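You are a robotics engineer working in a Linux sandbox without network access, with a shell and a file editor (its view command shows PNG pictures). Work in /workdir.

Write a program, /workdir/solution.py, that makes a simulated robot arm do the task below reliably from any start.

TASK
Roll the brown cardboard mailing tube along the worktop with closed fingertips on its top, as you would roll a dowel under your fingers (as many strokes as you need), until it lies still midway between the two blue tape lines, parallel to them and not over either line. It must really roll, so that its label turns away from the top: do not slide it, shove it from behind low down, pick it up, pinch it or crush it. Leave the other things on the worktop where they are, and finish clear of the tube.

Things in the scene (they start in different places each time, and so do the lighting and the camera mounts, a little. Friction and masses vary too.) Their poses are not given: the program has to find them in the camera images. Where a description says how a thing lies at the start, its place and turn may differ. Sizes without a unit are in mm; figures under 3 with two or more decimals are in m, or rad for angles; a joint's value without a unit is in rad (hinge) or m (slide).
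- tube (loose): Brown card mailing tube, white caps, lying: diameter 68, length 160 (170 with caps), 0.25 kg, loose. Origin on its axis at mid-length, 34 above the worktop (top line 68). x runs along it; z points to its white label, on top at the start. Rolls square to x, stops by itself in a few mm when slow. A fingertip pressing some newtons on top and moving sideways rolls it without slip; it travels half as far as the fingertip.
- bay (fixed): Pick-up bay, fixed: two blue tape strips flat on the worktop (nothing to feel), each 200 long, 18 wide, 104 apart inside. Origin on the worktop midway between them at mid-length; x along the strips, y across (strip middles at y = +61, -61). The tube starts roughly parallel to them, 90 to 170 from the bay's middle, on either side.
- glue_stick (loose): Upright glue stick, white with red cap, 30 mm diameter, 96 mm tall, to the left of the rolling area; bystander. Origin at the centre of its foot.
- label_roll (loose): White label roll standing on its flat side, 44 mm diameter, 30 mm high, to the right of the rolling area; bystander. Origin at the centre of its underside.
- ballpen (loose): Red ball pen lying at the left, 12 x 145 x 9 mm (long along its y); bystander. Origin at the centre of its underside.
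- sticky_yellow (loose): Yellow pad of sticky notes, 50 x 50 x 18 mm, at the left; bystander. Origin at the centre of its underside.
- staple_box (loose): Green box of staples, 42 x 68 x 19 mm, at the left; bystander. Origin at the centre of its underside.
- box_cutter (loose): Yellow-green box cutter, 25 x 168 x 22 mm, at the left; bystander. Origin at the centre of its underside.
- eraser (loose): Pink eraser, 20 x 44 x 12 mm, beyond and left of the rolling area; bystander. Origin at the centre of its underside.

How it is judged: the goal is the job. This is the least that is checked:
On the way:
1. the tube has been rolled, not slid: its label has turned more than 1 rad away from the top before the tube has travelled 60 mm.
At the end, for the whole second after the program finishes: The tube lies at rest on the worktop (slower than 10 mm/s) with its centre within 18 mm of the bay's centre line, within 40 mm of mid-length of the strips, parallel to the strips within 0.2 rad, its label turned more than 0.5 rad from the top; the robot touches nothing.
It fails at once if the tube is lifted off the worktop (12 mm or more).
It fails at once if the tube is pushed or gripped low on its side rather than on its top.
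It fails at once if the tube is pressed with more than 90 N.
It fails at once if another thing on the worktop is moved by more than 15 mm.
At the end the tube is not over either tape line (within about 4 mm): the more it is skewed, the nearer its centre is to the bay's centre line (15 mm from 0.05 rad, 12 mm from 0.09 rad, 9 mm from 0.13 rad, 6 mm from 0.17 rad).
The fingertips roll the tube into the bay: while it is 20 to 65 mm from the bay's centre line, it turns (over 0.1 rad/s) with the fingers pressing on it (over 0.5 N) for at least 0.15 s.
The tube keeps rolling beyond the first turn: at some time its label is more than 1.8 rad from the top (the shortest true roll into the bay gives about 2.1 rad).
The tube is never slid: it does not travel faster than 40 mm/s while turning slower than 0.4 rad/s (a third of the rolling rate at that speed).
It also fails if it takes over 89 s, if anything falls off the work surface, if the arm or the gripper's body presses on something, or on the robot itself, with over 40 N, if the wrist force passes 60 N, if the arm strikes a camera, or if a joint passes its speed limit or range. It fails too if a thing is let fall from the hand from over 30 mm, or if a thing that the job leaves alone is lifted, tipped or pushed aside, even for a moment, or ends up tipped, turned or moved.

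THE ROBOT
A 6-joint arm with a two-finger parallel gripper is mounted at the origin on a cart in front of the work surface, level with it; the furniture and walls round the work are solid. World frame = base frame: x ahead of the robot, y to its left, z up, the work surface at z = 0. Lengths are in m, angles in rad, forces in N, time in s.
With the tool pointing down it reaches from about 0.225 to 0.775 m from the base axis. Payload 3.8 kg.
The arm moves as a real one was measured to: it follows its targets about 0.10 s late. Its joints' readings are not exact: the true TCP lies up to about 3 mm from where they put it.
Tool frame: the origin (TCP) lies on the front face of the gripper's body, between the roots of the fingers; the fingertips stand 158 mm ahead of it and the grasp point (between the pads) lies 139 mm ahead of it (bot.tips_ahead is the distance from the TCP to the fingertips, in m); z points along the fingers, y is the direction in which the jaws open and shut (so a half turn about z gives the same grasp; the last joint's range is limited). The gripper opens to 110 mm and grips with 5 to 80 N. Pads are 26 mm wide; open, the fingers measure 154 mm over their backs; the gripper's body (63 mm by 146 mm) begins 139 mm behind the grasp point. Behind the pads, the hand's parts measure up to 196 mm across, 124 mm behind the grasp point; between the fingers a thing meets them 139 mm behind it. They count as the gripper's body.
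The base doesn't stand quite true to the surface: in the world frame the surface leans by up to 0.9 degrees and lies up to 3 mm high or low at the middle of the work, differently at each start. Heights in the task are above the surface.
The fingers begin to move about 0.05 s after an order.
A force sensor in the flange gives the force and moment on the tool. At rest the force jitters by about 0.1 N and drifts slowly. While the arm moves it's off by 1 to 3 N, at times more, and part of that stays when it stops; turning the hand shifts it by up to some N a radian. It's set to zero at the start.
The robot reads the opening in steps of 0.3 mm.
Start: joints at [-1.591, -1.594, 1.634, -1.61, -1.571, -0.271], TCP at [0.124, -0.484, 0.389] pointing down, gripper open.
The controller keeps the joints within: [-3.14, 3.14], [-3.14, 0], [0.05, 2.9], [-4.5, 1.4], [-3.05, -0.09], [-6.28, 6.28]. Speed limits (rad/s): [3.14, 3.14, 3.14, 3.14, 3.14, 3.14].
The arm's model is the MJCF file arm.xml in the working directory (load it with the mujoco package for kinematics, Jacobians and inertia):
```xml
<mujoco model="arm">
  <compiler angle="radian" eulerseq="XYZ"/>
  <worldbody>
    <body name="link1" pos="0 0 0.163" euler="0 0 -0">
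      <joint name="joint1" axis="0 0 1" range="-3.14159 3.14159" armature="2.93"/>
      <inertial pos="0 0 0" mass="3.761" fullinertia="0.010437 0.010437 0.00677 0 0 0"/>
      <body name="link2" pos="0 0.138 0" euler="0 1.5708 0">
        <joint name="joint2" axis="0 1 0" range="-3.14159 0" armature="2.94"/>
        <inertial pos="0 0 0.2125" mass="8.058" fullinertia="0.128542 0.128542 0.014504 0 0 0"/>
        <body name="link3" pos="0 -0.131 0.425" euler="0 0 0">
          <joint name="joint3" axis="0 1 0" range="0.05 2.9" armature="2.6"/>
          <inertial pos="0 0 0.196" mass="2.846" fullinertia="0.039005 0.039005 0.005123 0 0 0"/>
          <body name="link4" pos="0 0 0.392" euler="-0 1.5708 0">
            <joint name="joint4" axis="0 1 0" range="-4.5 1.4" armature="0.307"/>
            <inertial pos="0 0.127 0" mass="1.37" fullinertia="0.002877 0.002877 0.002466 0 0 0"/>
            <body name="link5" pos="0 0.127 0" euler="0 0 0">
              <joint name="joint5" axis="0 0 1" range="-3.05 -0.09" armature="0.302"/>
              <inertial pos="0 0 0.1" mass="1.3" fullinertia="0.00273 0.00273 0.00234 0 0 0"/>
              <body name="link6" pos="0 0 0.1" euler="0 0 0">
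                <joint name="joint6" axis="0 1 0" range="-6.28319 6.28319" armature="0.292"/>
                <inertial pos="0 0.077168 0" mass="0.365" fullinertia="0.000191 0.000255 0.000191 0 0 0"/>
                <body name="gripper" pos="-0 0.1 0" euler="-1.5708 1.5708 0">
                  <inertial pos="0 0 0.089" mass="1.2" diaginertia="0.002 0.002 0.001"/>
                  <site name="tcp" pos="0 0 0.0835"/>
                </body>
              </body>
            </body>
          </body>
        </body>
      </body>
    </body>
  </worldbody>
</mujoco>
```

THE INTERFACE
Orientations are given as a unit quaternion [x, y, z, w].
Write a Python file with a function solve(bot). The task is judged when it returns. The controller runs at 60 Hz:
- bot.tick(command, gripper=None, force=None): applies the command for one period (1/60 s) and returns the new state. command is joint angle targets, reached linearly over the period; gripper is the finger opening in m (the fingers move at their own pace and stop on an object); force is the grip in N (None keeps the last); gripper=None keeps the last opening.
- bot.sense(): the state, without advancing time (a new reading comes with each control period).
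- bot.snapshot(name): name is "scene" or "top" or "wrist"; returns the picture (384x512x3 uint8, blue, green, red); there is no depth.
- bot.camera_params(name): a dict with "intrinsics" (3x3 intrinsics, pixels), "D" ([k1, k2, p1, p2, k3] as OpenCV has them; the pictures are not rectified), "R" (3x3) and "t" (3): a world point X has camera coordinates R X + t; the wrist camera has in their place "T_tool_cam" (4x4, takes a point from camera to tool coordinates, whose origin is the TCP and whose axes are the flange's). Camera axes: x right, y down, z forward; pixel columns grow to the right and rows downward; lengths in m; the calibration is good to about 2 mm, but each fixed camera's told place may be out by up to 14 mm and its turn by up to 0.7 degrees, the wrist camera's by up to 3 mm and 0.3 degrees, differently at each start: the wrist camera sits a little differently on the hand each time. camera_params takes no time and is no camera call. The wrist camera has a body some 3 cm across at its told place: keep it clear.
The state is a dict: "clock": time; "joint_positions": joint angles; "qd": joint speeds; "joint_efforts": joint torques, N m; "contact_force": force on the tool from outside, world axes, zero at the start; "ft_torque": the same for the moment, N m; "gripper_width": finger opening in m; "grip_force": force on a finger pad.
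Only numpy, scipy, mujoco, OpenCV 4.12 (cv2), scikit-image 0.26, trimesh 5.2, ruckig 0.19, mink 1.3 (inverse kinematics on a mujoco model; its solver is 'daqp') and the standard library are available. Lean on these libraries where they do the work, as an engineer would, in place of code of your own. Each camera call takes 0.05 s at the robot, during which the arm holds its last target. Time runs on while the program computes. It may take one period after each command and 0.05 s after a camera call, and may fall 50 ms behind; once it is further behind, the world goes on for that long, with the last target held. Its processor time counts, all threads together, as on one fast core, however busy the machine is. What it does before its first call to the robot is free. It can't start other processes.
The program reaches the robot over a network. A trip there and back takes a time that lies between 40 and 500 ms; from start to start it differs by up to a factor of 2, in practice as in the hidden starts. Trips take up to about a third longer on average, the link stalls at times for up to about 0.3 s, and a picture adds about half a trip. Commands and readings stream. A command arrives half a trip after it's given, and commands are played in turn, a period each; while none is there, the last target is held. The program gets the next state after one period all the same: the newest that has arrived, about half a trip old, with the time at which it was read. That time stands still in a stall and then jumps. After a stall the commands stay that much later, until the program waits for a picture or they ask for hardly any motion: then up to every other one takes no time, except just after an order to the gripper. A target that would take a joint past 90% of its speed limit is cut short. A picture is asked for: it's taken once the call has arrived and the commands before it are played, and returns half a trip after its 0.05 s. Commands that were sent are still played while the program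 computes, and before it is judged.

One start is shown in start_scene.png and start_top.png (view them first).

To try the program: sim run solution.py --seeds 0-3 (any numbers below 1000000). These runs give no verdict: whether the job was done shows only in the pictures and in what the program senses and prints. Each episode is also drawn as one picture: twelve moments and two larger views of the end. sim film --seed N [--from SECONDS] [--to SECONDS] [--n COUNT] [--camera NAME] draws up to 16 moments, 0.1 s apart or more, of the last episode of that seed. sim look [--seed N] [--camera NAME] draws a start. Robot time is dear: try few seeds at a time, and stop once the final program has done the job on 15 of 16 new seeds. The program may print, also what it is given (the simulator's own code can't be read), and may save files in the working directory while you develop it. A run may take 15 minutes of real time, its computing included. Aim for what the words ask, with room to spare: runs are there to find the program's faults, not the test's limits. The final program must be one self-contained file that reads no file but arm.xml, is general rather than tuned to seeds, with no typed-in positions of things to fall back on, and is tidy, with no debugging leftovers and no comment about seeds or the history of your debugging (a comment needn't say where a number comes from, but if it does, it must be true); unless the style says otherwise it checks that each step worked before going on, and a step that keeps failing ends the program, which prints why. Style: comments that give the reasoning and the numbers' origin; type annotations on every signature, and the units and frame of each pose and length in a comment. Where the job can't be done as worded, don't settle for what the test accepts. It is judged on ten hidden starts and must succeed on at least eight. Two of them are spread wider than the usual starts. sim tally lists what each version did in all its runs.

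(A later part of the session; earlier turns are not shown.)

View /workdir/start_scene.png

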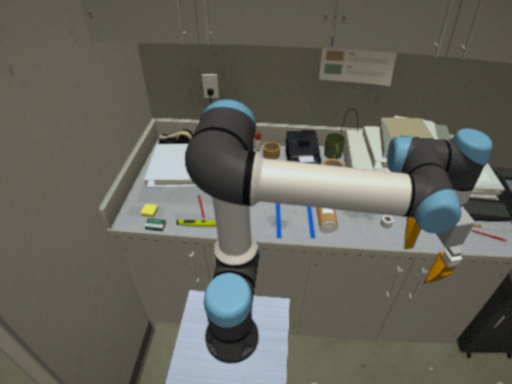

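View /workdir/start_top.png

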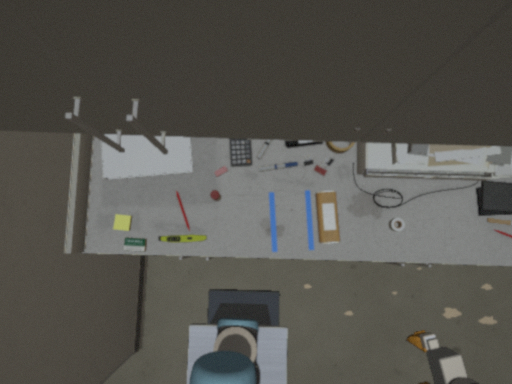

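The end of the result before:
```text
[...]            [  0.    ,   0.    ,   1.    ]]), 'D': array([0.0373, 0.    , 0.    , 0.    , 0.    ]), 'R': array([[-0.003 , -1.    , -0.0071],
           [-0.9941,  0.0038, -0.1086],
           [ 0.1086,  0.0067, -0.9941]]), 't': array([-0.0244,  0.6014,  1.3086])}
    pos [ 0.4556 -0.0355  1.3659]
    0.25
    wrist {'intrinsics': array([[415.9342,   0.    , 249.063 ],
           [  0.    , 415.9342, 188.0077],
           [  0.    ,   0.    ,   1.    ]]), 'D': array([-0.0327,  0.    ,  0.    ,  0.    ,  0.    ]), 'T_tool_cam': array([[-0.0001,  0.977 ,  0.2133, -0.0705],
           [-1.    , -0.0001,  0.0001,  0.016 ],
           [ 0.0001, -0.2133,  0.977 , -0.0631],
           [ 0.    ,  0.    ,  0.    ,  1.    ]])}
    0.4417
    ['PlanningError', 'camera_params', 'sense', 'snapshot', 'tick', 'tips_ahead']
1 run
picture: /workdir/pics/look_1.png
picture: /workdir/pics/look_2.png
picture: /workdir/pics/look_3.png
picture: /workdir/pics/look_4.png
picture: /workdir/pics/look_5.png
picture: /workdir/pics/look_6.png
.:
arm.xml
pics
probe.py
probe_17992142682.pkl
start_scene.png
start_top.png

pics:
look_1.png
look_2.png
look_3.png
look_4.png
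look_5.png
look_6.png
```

```bash
cd /workdir; python -c "
import cv2,numpy as np,pickle,glob
ims=[cv2.imread(f'pics/look_{i}.png') for i in range(1,7)]
print(ims[0].shape)
ims=[cv2.resize(i,(640,480)) for i in ims]
cv2.imwrite('m.png',np.vstack([np.hstack(ims[:3]),np.hstack(ims[3:])]))
d=pickle.load(open(glob.glob('probe_*.pkl')[0],'rb'))
cv2.imwrite('m2.png',np.hstack([d[n][1] for n in d]))
"
```

View /workdir/m.png

View /workdir/m2.png

```text
(384, 512, 3)
```

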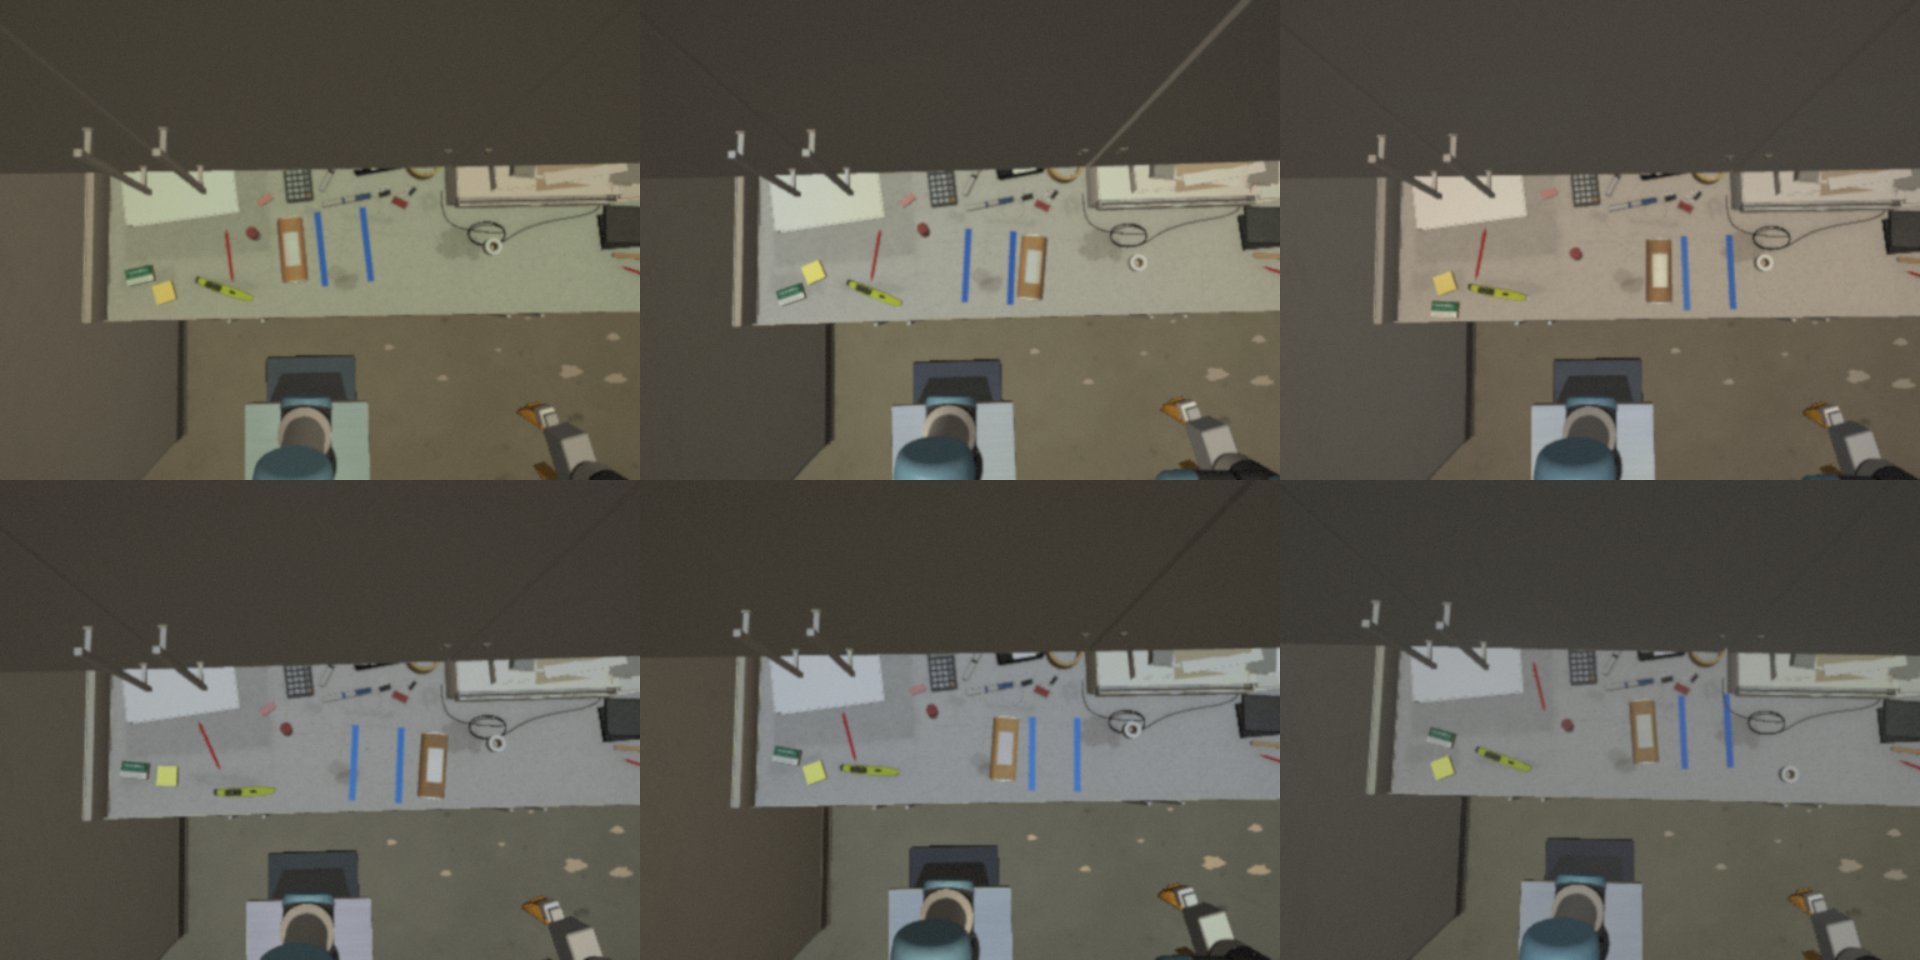

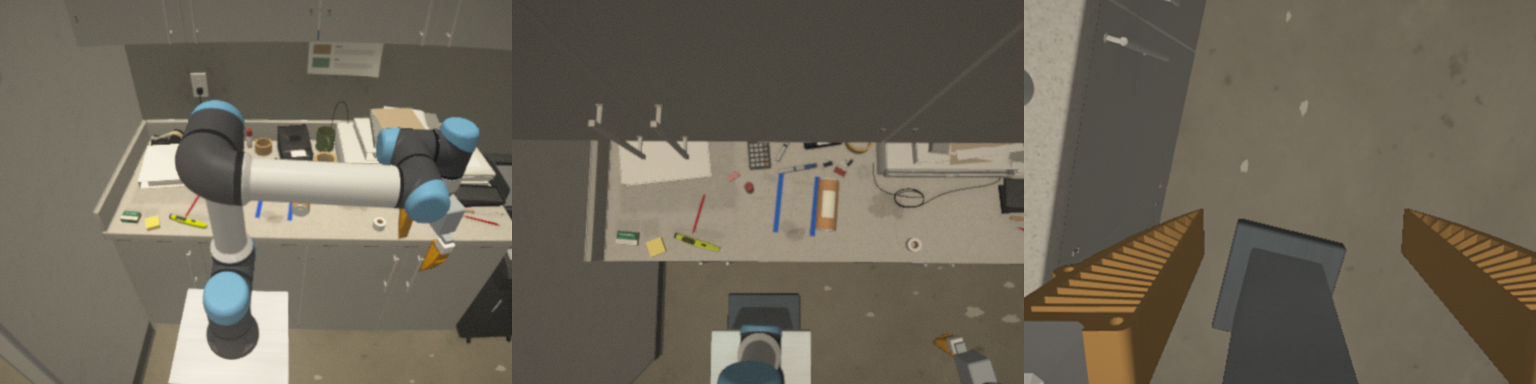

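```bash
cd /workdir; cat > tri.py <<'E'
import cv2,numpy as np,pickle,glob,mujoco
np.set_printoptions(precision=3,suppress=True)
d=pickle.load(open(glob.glob('probe_*.pkl')[0],'rb'))
def ray(n,u,v):
    p=d[n][0]; x=cv2.undistortPoints(np.array([[[u,v]]],float),p['intrinsics'],p['D'])[0,0]
    return -p['R'].T@p['t'], p['R'].T@np.r_[x,1]
def tri(a,b):
    o1,d1=ray('scene',*a);o2,d2=ray('top',*b)
    s=np.linalg.lstsq(np.c_[d1,-d2],o2-o1,rcond=None)[0];return o1+s[0]*d1,o2+s[1]*d2
for u in (200,260,320):
  o1,d1=ray('scene',u,44);o2,d2=ray('top',260,141)
  s=np.linalg.solve(np.c_[d1,-d2][[0,2]],(o2-o1)[[0,2]]);print(o1+s[0]*d1)
print(tri((171,32),(131,154)),tri((196,33),(174,156)))
for uv in [(268,174),(264,232),(304,178),(300,235),(300,262),(365,170),(315,205)]:
    o,r=ray('top',*uv);print(uv,o-r*o[2]/r[2])
cv2.imwrite('m.png',np.vstack([cv2.resize(d['scene'][1][:250],None,fx=3,fy=3,interpolation=cv2.INTER_CUBIC),cv2.resize(d['top'][1][80:280],None,fx=3,fy=3,interpolation=cv2.INTER_CUBIC)]))
m=mujoco.MjModel.from_xml_path('arm.xml');D=mujoco.MjData(m);D.qpos[:]=[-1.591, -1.594, 1.634, -1.61, -1.571, -0.271];mujoco.mj_forward(m,D);print(D.site_xmat.reshape(3,3),D.site_xpos,D.xpos)
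E
python tri.py
```

View /workdir/m.png

```text
[0.638 0.111 0.597]
[ 0.64  -0.076  0.591]
[ 0.641 -0.262  0.588]
(array([0.604, 0.187, 0.65 ]), array([0.603, 0.194, 0.653])) (array([0.601, 0.111, 0.645]), array([0.6  , 0.119, 0.646]))
(268, 174) [ 0.667 -0.06   0.   ]
(264, 232) [ 0.472 -0.046  0.   ]
(304, 178) [ 0.652 -0.182  0.   ]
(300, 235) [ 0.461 -0.165  0.   ]
(300, 262) [ 0.373 -0.164  0.   ]
(365, 170) [ 0.679 -0.387  0.   ]
(315, 205) [ 0.561 -0.217  0.   ]
[[-0.248  0.969 -0.   ]
 [ 0.969  0.248  0.001]
 [ 0.001  0.    -1.   ]] [[ 0.124 -0.484  0.389]] [[ 0.     0.     0.   ]
 [ 0.     0.     0.163]
 [ 0.138 -0.003  0.163]
 [ 0.007  0.01   0.588]
 [-0.001 -0.382  0.572]
 [ 0.126 -0.384  0.572]
 [ 0.124 -0.484  0.572]
 [ 0.124 -0.484  0.472]]
```

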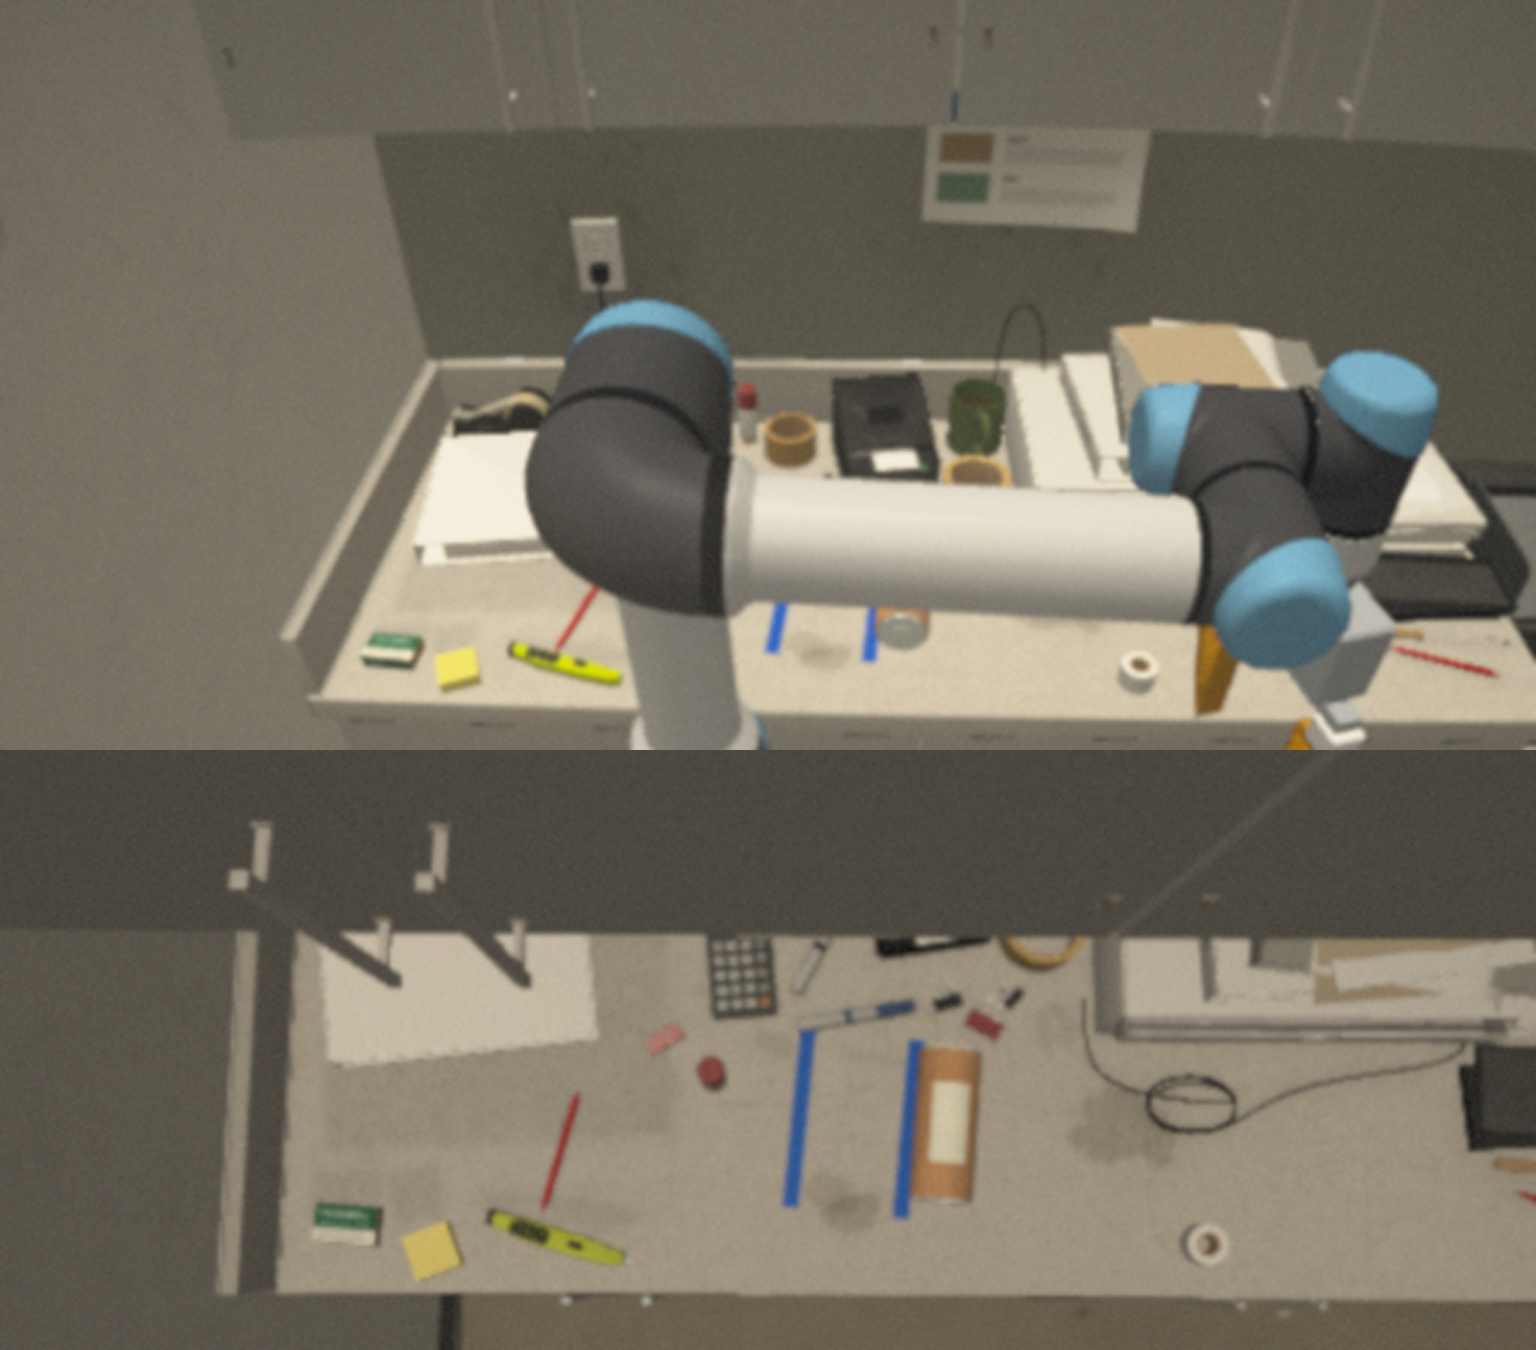

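```bash
cd /workdir; mkdir -p log; cat > probe2.py <<'E'
import numpy as np, cv2, pickle, time, mujoco
from scipy.spatial.transform import Rotation as Rot
m=mujoco.MjModel.from_xml_path('arm.xml');D=mujoco.MjData(m)
def fk(q):
    D.qpos[:]=q;mujoco.mj_kinematics(m,D);mujoco.mj_comPos(m,D);return D.site_xpos[0].copy(),D.site_xmat[0].reshape(3,3).copy()
def ik(q,p,yaw):
    c,s=np.cos(yaw),np.sin(yaw);R=np.array([[-s,c,0],[c,s,0],[0,0,-1]]);q=q.copy()
    for i in range(30):
        P,Q=fk(q);e=np.r_[p-P,Rot.from_matrix(R@Q.T).as_rotvec()]
        if abs(e).max()<1e-6:break
        J=np.zeros((6,6));mujoco.mj_jacSite(m,D,J[:3],J[3:],0);d=np.linalg.solve(J,e);q+=d*min(1,.3/abs(d).max())
    return q
def solve(bot):
    L=[];P=[];S={'q':bot.sense()['joint_positions'].copy()}
    def tick(q,g=None):
        S['q']=q;s=bot.tick(q,g);L.append((q,s));return s
    def hold(t):
        for i in range(int(t*60)):s=tick(S['q'])
        return s
    def snap(n='wrist'):
        hold(.3);im=bot.snapshot(n);P.append((n,im,bot.sense(),bot.camera_params(n)));return im
    def line(p,yaw,T):
        p0=fk(S['q'])[0]
        for u in np.linspace(0,1,int(T*60)):
            tick(ik(S['q'],p0+(p-p0)*(10*u**3-15*u**4+6*u**5),yaw))
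    im=snap('top');cp=bot.camera_params('top')
    tube=np.array([0.558,-0.212])
    q0=S['q'];q1=ik(q0,np.array([tube[0],tube[1]+.04,.30]),-.07);print(q1)
    for u in np.linspace(0,1,180):tick(q0+(q1-q0)*(10*u**3-15*u**4+6*u**5))
    snap();tick(S['q'],0.);hold(1.5);snap();snap('scene')
    line(np.r_[tube,.30],-.07,1);snap()
    line(np.r_[tube,.245],-.07,1);snap();snap('scene')
    line(np.r_[tube,.234],-.07,.7);f0=hold(.7)['contact_force'].copy();z=.234
    while z>.215:
        z-=.002/60;s=tick(ik(S['q'],np.r_[tube,z],-.07))
        if s['contact_force'][2]-f0[2]>4:break
    print(z,hold(1)['contact_force']-f0);snap();snap('scene')
    line(np.r_[tube+.02*np.array([.07,1]),z],-.07,1.5);print(hold(.7)['contact_force']-f0);snap()
    line(np.r_[tube+.02*np.array([.07,1]),.245],-.07,1.5);snap()
    line(np.r_[tube+.02*np.array([.07,1]),.30],-.07,1.);snap()
    pickle.dump((L,P),open('log/p2.pkl','wb'))
E
sim run probe2.py --seeds 0; ls pics; cat > v.py <<'E'
import pickle,cv2,numpy as np
from probe2 import fk
np.set_printoptions(precision=4,suppress=True,linewidth=200)
L,P=pickle.load(open('log/p2.pkl','rb'))
ims=[p[1] for p in P[1:]]
while len(ims)%4: ims.append(ims[0]*0)
cv2.imwrite('m.png',np.vstack([np.hstack(ims[i:i+4]) for i in range(0,len(ims),4)]))
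for q,s in L[480::10]: print(round(s['clock'],2),fk(q)[0],fk(s['joint_positions'])[0],s['contact_force'].round(2),s['ft_torque'].round(3),s['gripper_width'])
E
python v.py
```

View /workdir/m.png

```text
seed 0: ran (24.06 s)
  peaks (forces smoothed over 0.04 s; joint_speed as a share of its limit): {'wrist_N': 5.42, 'joint_speed': 0.27}
  printed:
    [-0.53055428 -1.36204447  1.60754224 -1.81629816 -1.57079796  1.11023837]
    0.22670000000000082 [-1.29839819 -0.73677549  5.09462732]
    [-0.32041394 -1.14624718  3.52471716]
seed 0 drawn, picture: /workdir/pics/film_2_0.png
1 run
film_2_0.png
look_1.png
look_2.png
look_3.png
look_4.png
look_5.png
look_6.png
8.78 [ 0.558 -0.212  0.245] [ 0.558  -0.212   0.2471] [ 3.4  -0.67 -0.47] [-0.037 -0.104  0.016] 0.000516
8.94 [ 0.558 -0.212  0.245] [ 0.558 -0.212  0.245] [ 2.42 -0.74 -0.09] [-0.02  -0.095  0.006] 0.000516
9.27 [ 0.558 -0.212  0.245] [ 0.558 -0.212  0.245] [ 2.39 -0.79  0.25] [-0.033 -0.082  0.008] 0.000516
9.43 [ 0.558 -0.212  0.245] [ 0.558 -0.212  0.245] [ 2.28 -1.12  0.13] [-0.031 -0.09  -0.017] 0.000516
9.76 [ 0.558 -0.212  0.245] [ 0.558 -0.212  0.245] [ 1.97 -1.12  0.2 ] [-0.015 -0.098  0.008] 0.000516
9.93 [ 0.558  -0.212   0.2429] [ 0.558  -0.212   0.2449] [ 2.5  -1.04  0.45] [-0.013 -0.093  0.009] 0.000516
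10.08 [ 0.558  -0.212   0.2383] [ 0.558  -0.212   0.2428] [2.38 0.08 0.22] [-0.018 -0.087 -0.007] 0.000516
10.24 [ 0.558  -0.212   0.2346] [ 0.558  -0.212   0.2385] [ 2.22 -0.54  0.32] [-0.011 -0.093  0.009] 0.000516
10.43 [ 0.558 -0.212  0.234] [ 0.558  -0.212   0.2346] [ 2.81 -0.61  0.08] [ 0.001 -0.105 -0.005] 0.000516
10.59 [ 0.558 -0.212  0.234] [ 0.558 -0.212  0.234] [ 2.63 -0.11  0.13] [ 0.001 -0.072 -0.024] 0.000516
10.74 [ 0.558 -0.212  0.234] [ 0.558 -0.212  0.234] [ 2.43 -0.48  0.03] [-0.012 -0.11  -0.025] 0.000516
10.93 [ 0.558 -0.212  0.234] [ 0.558 -0.212  0.234] [ 2.25 -0.19 -0.16] [-0.013 -0.1    0.005] 0.000516
11.09 [ 0.558 -0.212  0.234] [ 0.558 -0.212  0.234] [2.41 0.01 0.14] [ 0.01  -0.087 -0.011] 0.000516
11.25 [ 0.558  -0.212   0.2337] [ 0.558 -0.212  0.234] [ 2.3  -0.44 -0.02] [-0.003 -0.091 -0.012] 0.000516
11.43 [ 0.558  -0.212   0.2333] [ 0.558  -0.212   0.2336] [ 2.29 -0.52 -0.26] [-0.012 -0.066 -0.014] 0.000516
11.57 [ 0.558 -0.212  0.233] [ 0.558  -0.212   0.2333] [ 2.17 -0.35 -0.14] [ 0.    -0.089 -0.013] 0.000516
11.76 [ 0.558  -0.212   0.2327] [ 0.558 -0.212  0.233] [ 2.25 -0.42  0.06] [-0.015 -0.091 -0.014] 0.000516
11.93 [ 0.558  -0.212   0.2323] [ 0.558  -0.212   0.2327] [ 2.51 -0.58 -0.06] [-0.006 -0.111 -0.041] 0.000516
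12.08 [ 0.558 -0.212  0.232] [ 0.558  -0.212   0.2323] [ 2.72 -0.69 -0.17] [-0.018 -0.117 -0.008] 0.000516
12.26 [ 0.558  -0.212   0.2317] [ 0.558 -0.212  0.232] [ 2.79 -0.27 -0.36] [ 0.006 -0.101  0.003] 0.000516
12.43 [ 0.558  -0.212   0.2313] [ 0.558  -0.212   0.2316] [ 2.48 -0.07 -0.61] [ 0.003 -0.105 -0.   ] 0.000516
12.59 [ 0.558 -0.212  0.231] [ 0.558  -0.212   0.2313] [ 2.45 -0.   -0.26] [-0.008 -0.12  -0.017] 0.000516
12.75 [ 0.558  -0.212   0.2307] [ 0.558 -0.212  0.231] [ 2.42 -0.29  0.18] [ 0.001 -0.102 -0.016] 0.000516
12.93 [ 0.558  -0.212   0.2303] [ 0.558  -0.212   0.2307] [ 2.89 -0.45 -0.12] [-0.034 -0.104 -0.004] 0.000516
13.09 [ 0.558 -0.212  0.23 ] [ 0.558  -0.212   0.2303] [ 3.   -0.31  0.08] [-0.006 -0.125  0.019] 0.000516
13.26 [ 0.558  -0.212   0.2297] [ 0.558 -0.212  0.23 ] [ 3.   -0.8  -0.02] [-0.03  -0.1   -0.004] 0.000516
13.42 [ 0.558  -0.212   0.2293] [ 0.558  -0.212   0.2297] [ 2.16 -0.61  0.16] [-0.023 -0.091  0.001] 0.000516
13.59 [ 0.558 -0.212  0.229] [ 0.558  -0.212   0.2293] [ 2.21 -0.65  0.05] [-0.02  -0.077 -0.013] 0.000516
13.76 [ 0.558  -0.212   0.2287] [ 0.558 -0.212  0.229] [ 2.42 -0.86 -0.18] [-0.008 -0.081 -0.006] 0.000516
13.92 [ 0.558  -0.212   0.2283] [ 0.558  -0.212   0.2287] [ 1.93 -0.69  0.11] [-0.026 -0.091 -0.008] 0.000516
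14.07 [ 0.558 -0.212  0.228] [ 0.558  -0.212   0.2284] [ 2.15 -0.41  0.62] [-0.011 -0.078  0.011] 0.000516
14.25 [ 0.558  -0.212   0.2277] [ 0.558  -0.212   0.2281] [ 1.75 -0.4   1.82] [-0.001 -0.018 -0.008] 0.000516
14.43 [ 0.558  -0.212   0.2273] [ 0.558  -0.212   0.2278] [ 1.68 -0.69  2.32] [ 0.014  0.038 -0.001] 0.000516
14.58 [ 0.558 -0.212  0.227] [ 0.558  -0.2121  0.2276] [ 1.61 -0.46  3.03] [0.01  0.115 0.009] 0.000516
14.76 [ 0.558  -0.212   0.2267] [ 0.5581 -0.2121  0.2273] [ 1.37 -0.81  4.1 ] [0.026 0.196 0.004] 0.000516
14.93 [ 0.558  -0.212   0.2267] [ 0.5581 -0.2121  0.2272] [ 1.47 -0.86  5.02] [ 0.038  0.259 -0.011] 0.000516
15.08 [ 0.558  -0.212   0.2267] [ 0.5581 -0.2121  0.2272] [ 0.98 -0.43  5.26] [0.039 0.268 0.009] 0.000516
15.26 [ 0.558  -0.212   0.2267] [ 0.5581 -0.2121  0.2272] [ 1.02 -0.83  5.22] [0.015 0.257 0.017] 0.000516
15.42 [ 0.558  -0.212   0.2267] [ 0.5581 -0.2121  0.2272] [ 0.61 -0.9   5.15] [0.009 0.293 0.002] 0.000516
15.58 [ 0.558  -0.212   0.2267] [ 0.5581 -0.2121  0.2272] [ 1.24 -0.75  5.16] [ 0.023  0.255 -0.016] 0.000516
15.76 [ 0.558  -0.212   0.2267] [ 0.5581 -0.2121  0.2271] [ 1.5  -0.78  5.41] [ 0.026  0.256 -0.002] 0.000516
15.93 [ 0.558  -0.212   0.2267] [ 0.5581 -0.2121  0.2272] [ 1.13 -0.76  4.96] [0.018 0.274 0.004] 0.000516
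16.24 [ 0.558  -0.212   0.2267] [ 0.5581 -0.2121  0.2272] [ 0.93 -0.9   5.34] [ 0.02   0.256 -0.01 ] 0.000516
16.4 [ 0.558  -0.212   0.2267] [ 0.5581 -0.2121  0.2271] [ 0.96 -0.91  5.03] [ 0.002  0.261 -0.009] 0.000516
16.73 [ 0.558  -0.212   0.2267] [ 0.5581 -0.2121  0.2272] [ 1.18 -0.57  5.42] [ 0.017  0.246 -0.002] 0.000516
16.9 [ 0.558  -0.2114  0.2267] [ 0.5581 -0.212   0.2272] [ 1.48 -0.74  5.27] [-0.042  0.262  0.004] 0.000516
17.07 [ 0.5582 -0.2095  0.2267] [ 0.5581 -0.2114  0.2272] [ 1.44 -1.22  5.41] [-0.036  0.233 -0.005] 0.000516
17.23 [ 0.5584 -0.2063  0.2267] [ 0.5583 -0.2095  0.2272] [ 1.39 -1.54  5.02] [-0.053  0.231  0.005] 0.000516
17.4 [ 0.5587 -0.2022  0.2267] [ 0.5585 -0.2062  0.2272] [ 1.   -1.89  4.85] [-0.089  0.211 -0.006] 0.000516
17.57 [ 0.559  -0.1981  0.2267] [ 0.5588 -0.2021  0.2272] [ 1.07 -0.72  2.82] [-0.076  0.178  0.   ] 0.000516
17.73 [ 0.5592 -0.1948  0.2267] [ 0.5591 -0.1981  0.2272] [ 0.99 -0.3   4.05] [-0.031  0.166 -0.008] 0.000516
17.9 [ 0.5593 -0.1927  0.2267] [ 0.5593 -0.1948  0.2271] [ 1.89 -0.13  3.72] [-0.003  0.094  0.002] 0.000516
18.07 [ 0.5594 -0.192   0.2267] [ 0.5594 -0.1928  0.2271] [ 2.45 -0.14  4.89] [ 0.012  0.035 -0.01 ] 0.000516
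18.23 [ 0.5594 -0.192   0.2267] [ 0.5595 -0.1921  0.2271] [ 2.25 -1.24  4.11] [-0.005  0.045  0.012] 0.000516
18.38 [ 0.5594 -0.192   0.2267] [ 0.5595 -0.1921  0.2271] [ 2.09 -0.82  4.11] [-0.024  0.041 -0.019] 0.000516
18.57 [ 0.5594 -0.192   0.2267] [ 0.5595 -0.1921  0.2271] [ 2.26 -0.96  4.15] [-0.015  0.06   0.001] 0.000516
18.73 [ 0.5594 -0.192   0.2267] [ 0.5595 -0.1921  0.2271] [ 2.2  -0.87  4.06] [-0.017  0.062 -0.016] 0.000516
18.9 [ 0.5594 -0.192   0.2267] [ 0.5595 -0.1921  0.2271] [ 2.26 -1.13  3.82] [-0.033  0.058  0.   ] 0.000516
19.07 [ 0.5594 -0.192   0.2267] [ 0.5595 -0.1921  0.2271] [ 2.3  -1.03  3.99] [-0.029  0.061  0.002] 0.000516
19.4 [ 0.5594 -0.192   0.2267] [ 0.5595 -0.1921  0.2271] [ 2.09 -1.42  4.06] [-0.022  0.054 -0.016] 0.000516
19.57 [ 0.5594 -0.192   0.2273] [ 0.5595 -0.1921  0.2271] [ 2.55 -1.27  4.2 ] [-0.012  0.046  0.007] 0.000516
19.72 [ 0.5594 -0.192   0.229 ] [ 0.5595 -0.192   0.2276] [ 2.29 -0.98  3.  ] [-0.045 -0.03  -0.017] 0.000516
19.89 [ 0.5594 -0.192   0.2319] [ 0.5594 -0.192   0.2291] [ 2.27 -0.84 -0.41] [-0.015 -0.1   -0.015] 0.000516
20.07 [ 0.5594 -0.192   0.2357] [ 0.5594 -0.192   0.2321] [ 2.99 -0.24 -0.74] [ 0.016 -0.107 -0.014] 0.000516
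20.23 [ 0.5594 -0.192   0.2394] [ 0.5594 -0.192   0.2358] [ 2.1  -1.19 -1.2 ] [-0.042 -0.103 -0.005] 0.000516
20.39 [ 0.5594 -0.192   0.2425] [ 0.5594 -0.192   0.2394] [ 2.7  -1.23 -0.12] [-0.039 -0.093  0.001] 0.000516
20.56 [ 0.5594 -0.192   0.2443] [ 0.5594 -0.192   0.2424] [ 3.32 -0.97 -0.81] [-0.026 -0.142 -0.007] 0.000516
20.73 [ 0.5594 -0.192   0.245 ] [ 0.5594 -0.192   0.2443] [ 2.76 -0.09 -0.67] [-0.01  -0.094  0.009] 0.000516
20.9 [ 0.5594 -0.192   0.245 ] [ 0.5594 -0.192   0.245 ] [ 2.59 -0.68 -0.63] [-0.014 -0.097  0.014] 0.000516
21.07 [ 0.5594 -0.192   0.245 ] [ 0.5594 -0.192   0.245 ] [ 2.41 -0.54 -0.62] [-0.03  -0.108 -0.001] 0.000516
21.38 [ 0.5594 -0.192   0.2455] [ 0.5594 -0.192   0.245 ] [ 2.4  -0.49 -0.87] [-0.024 -0.109  0.005] 0.000516
21.54 [ 0.5594 -0.192   0.252 ] [ 0.5594 -0.192   0.2458] [ 2.23 -0.47 -1.14] [-0.022 -0.102 -0.005] 0.000516
21.7 [ 0.5594 -0.192   0.2664] [ 0.5594 -0.192   0.2518] [ 1.91 -1.08 -1.24] [-0.015 -0.102  0.004] 0.000516
21.88 [ 0.5594 -0.192   0.2835] [ 0.5594 -0.192   0.2674] [ 2.6  -1.02  0.26] [-0.015 -0.093 -0.003] 0.000516
22.04 [ 0.5594 -0.192   0.2959] [ 0.5594 -0.192   0.2833] [ 2.29 -0.49  0.15] [-0.005 -0.087  0.001] 0.000516
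22.15 [ 0.5594 -0.192   0.2999] [ 0.5595 -0.192   0.2922] [ 2.38 -0.43 -0.73] [-0.017 -0.114 -0.014] 0.000516
22.38 [ 0.5594 -0.192   0.3   ] [ 0.5594 -0.192   0.2989] [ 2.73 -0.08 -0.45] [ 0.005 -0.086 -0.006] 0.000516
22.55 [ 0.5594 -0.192   0.3   ] [ 0.5594 -0.192   0.2998] [ 2.45 -0.7  -1.09] [-0.017 -0.102 -0.008] 0.000516
```

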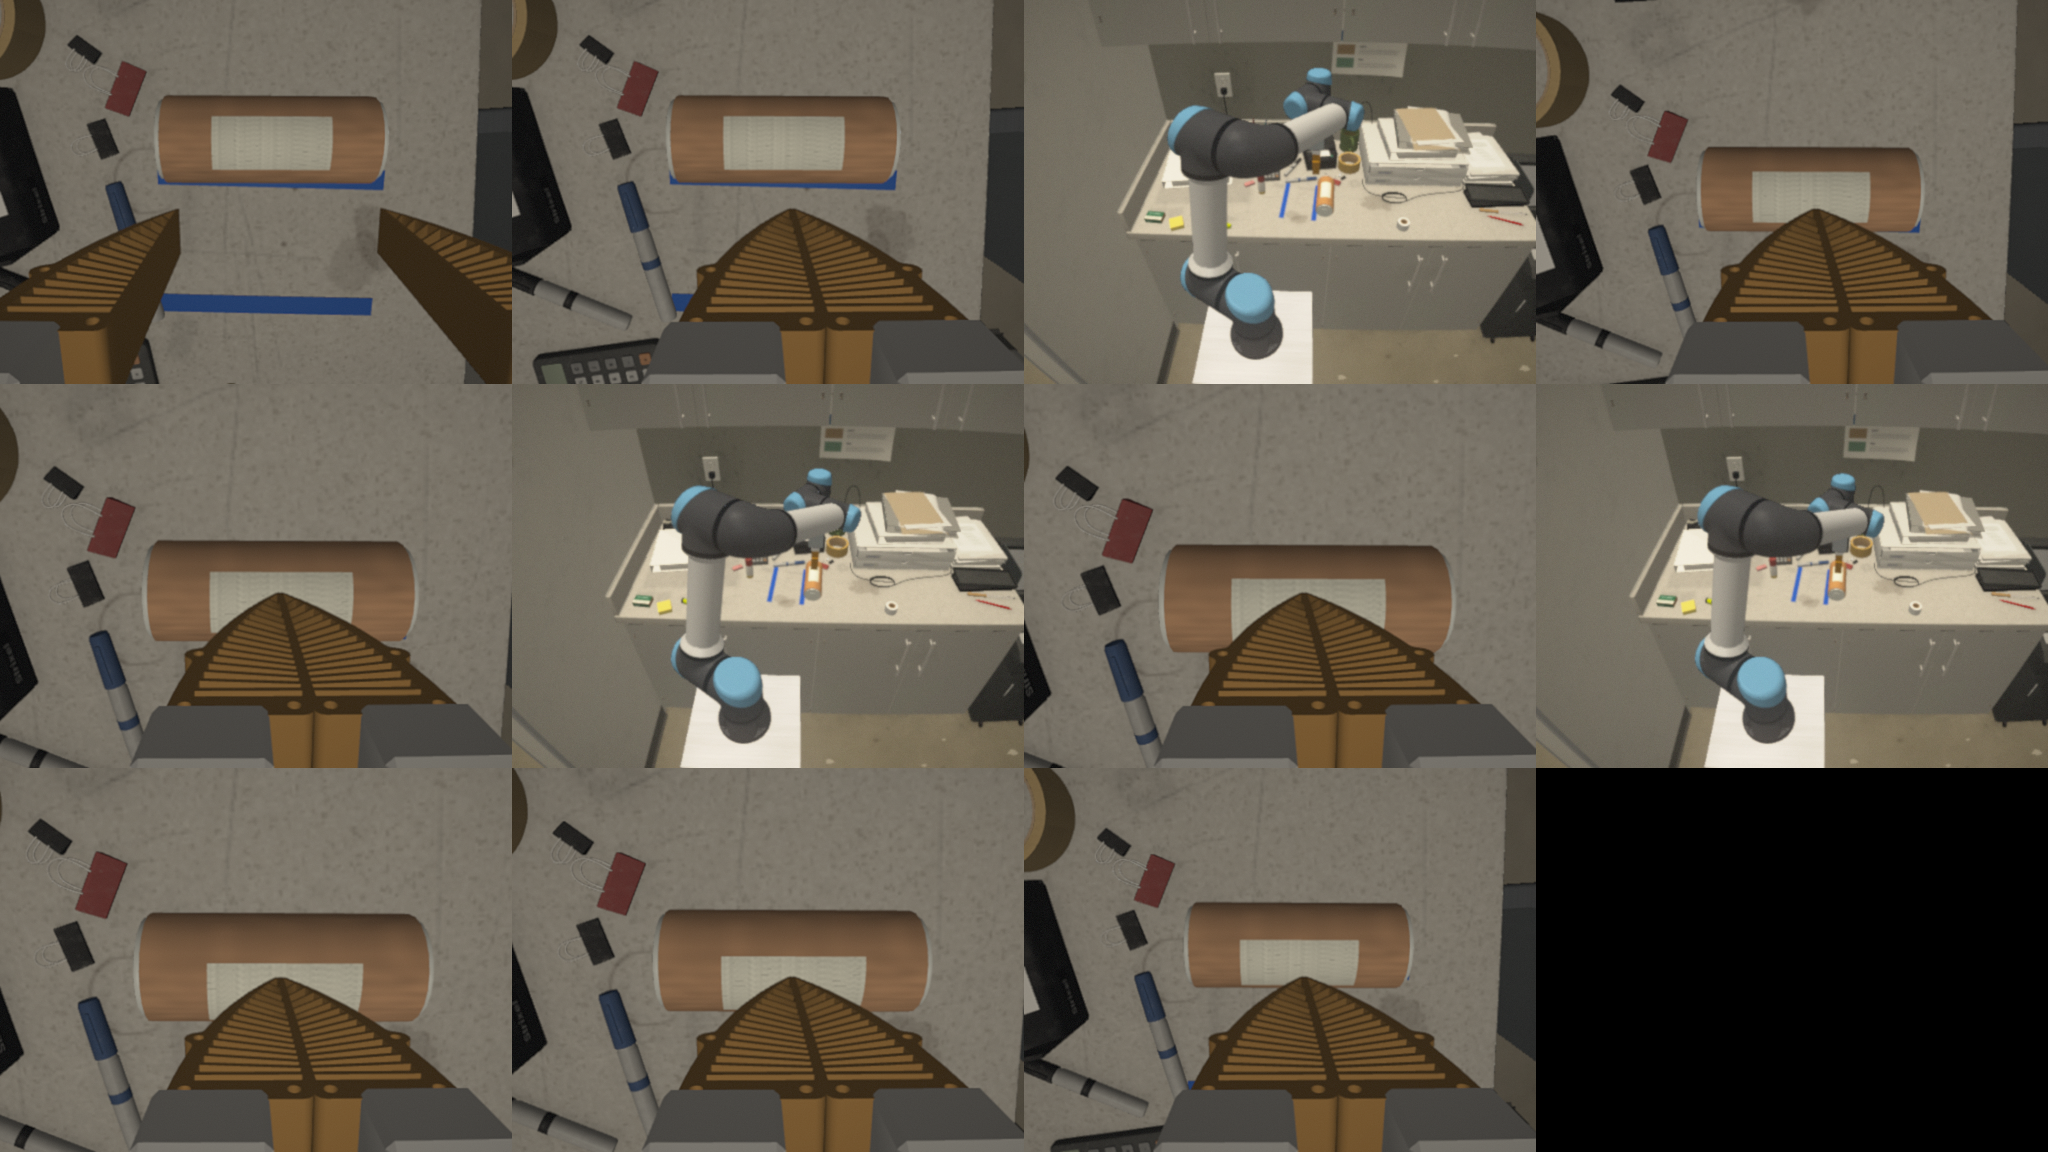

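```bash
cd /workdir; for s in $(seq 7 36); do sim look --seed $s --camera top >/dev/null; done; python -c "
import cv2,numpy as np
ims=[cv2.resize(cv2.imread(f'pics/look_{i}.png')[135:270,195:400],None,fx=1.6,fy=1.6,interpolation=cv2.INTER_CUBIC) for i in range(1,37)]
cv2.imwrite('m.png',np.vstack([np.hstack(ims[i:i+6]) for i in range(0,36,6)]))
import pickle
L,P=pickle.load(open('log/p2.pkl','rb'))
def ch(im):
    f=cv2.GaussianBlur(im.astype(np.float32),(0,0),.7)+4;l=np.log(f);g=np.median(l.reshape(-1,3),0);l-=g
    return np.hstack([np.clip(128+128*(l[...,2]-l[...,0]),0,255),np.clip(128+256*(l[...,2]-l[...,1]),0,255),np.clip(128+256*(l[...,1]-l[...,0]),0,255)])
cv2.imwrite('m2.png',np.vstack([ch(P[i][1]) for i in (0,2,5)]))
"
```

View /workdir/m.png

View /workdir/m2.png

```text
[ WARN:0@0.571] global loadsave.cpp:1063 imwrite_ Unsupported depth image for selected encoder is fallbacked to CV_8U.
```

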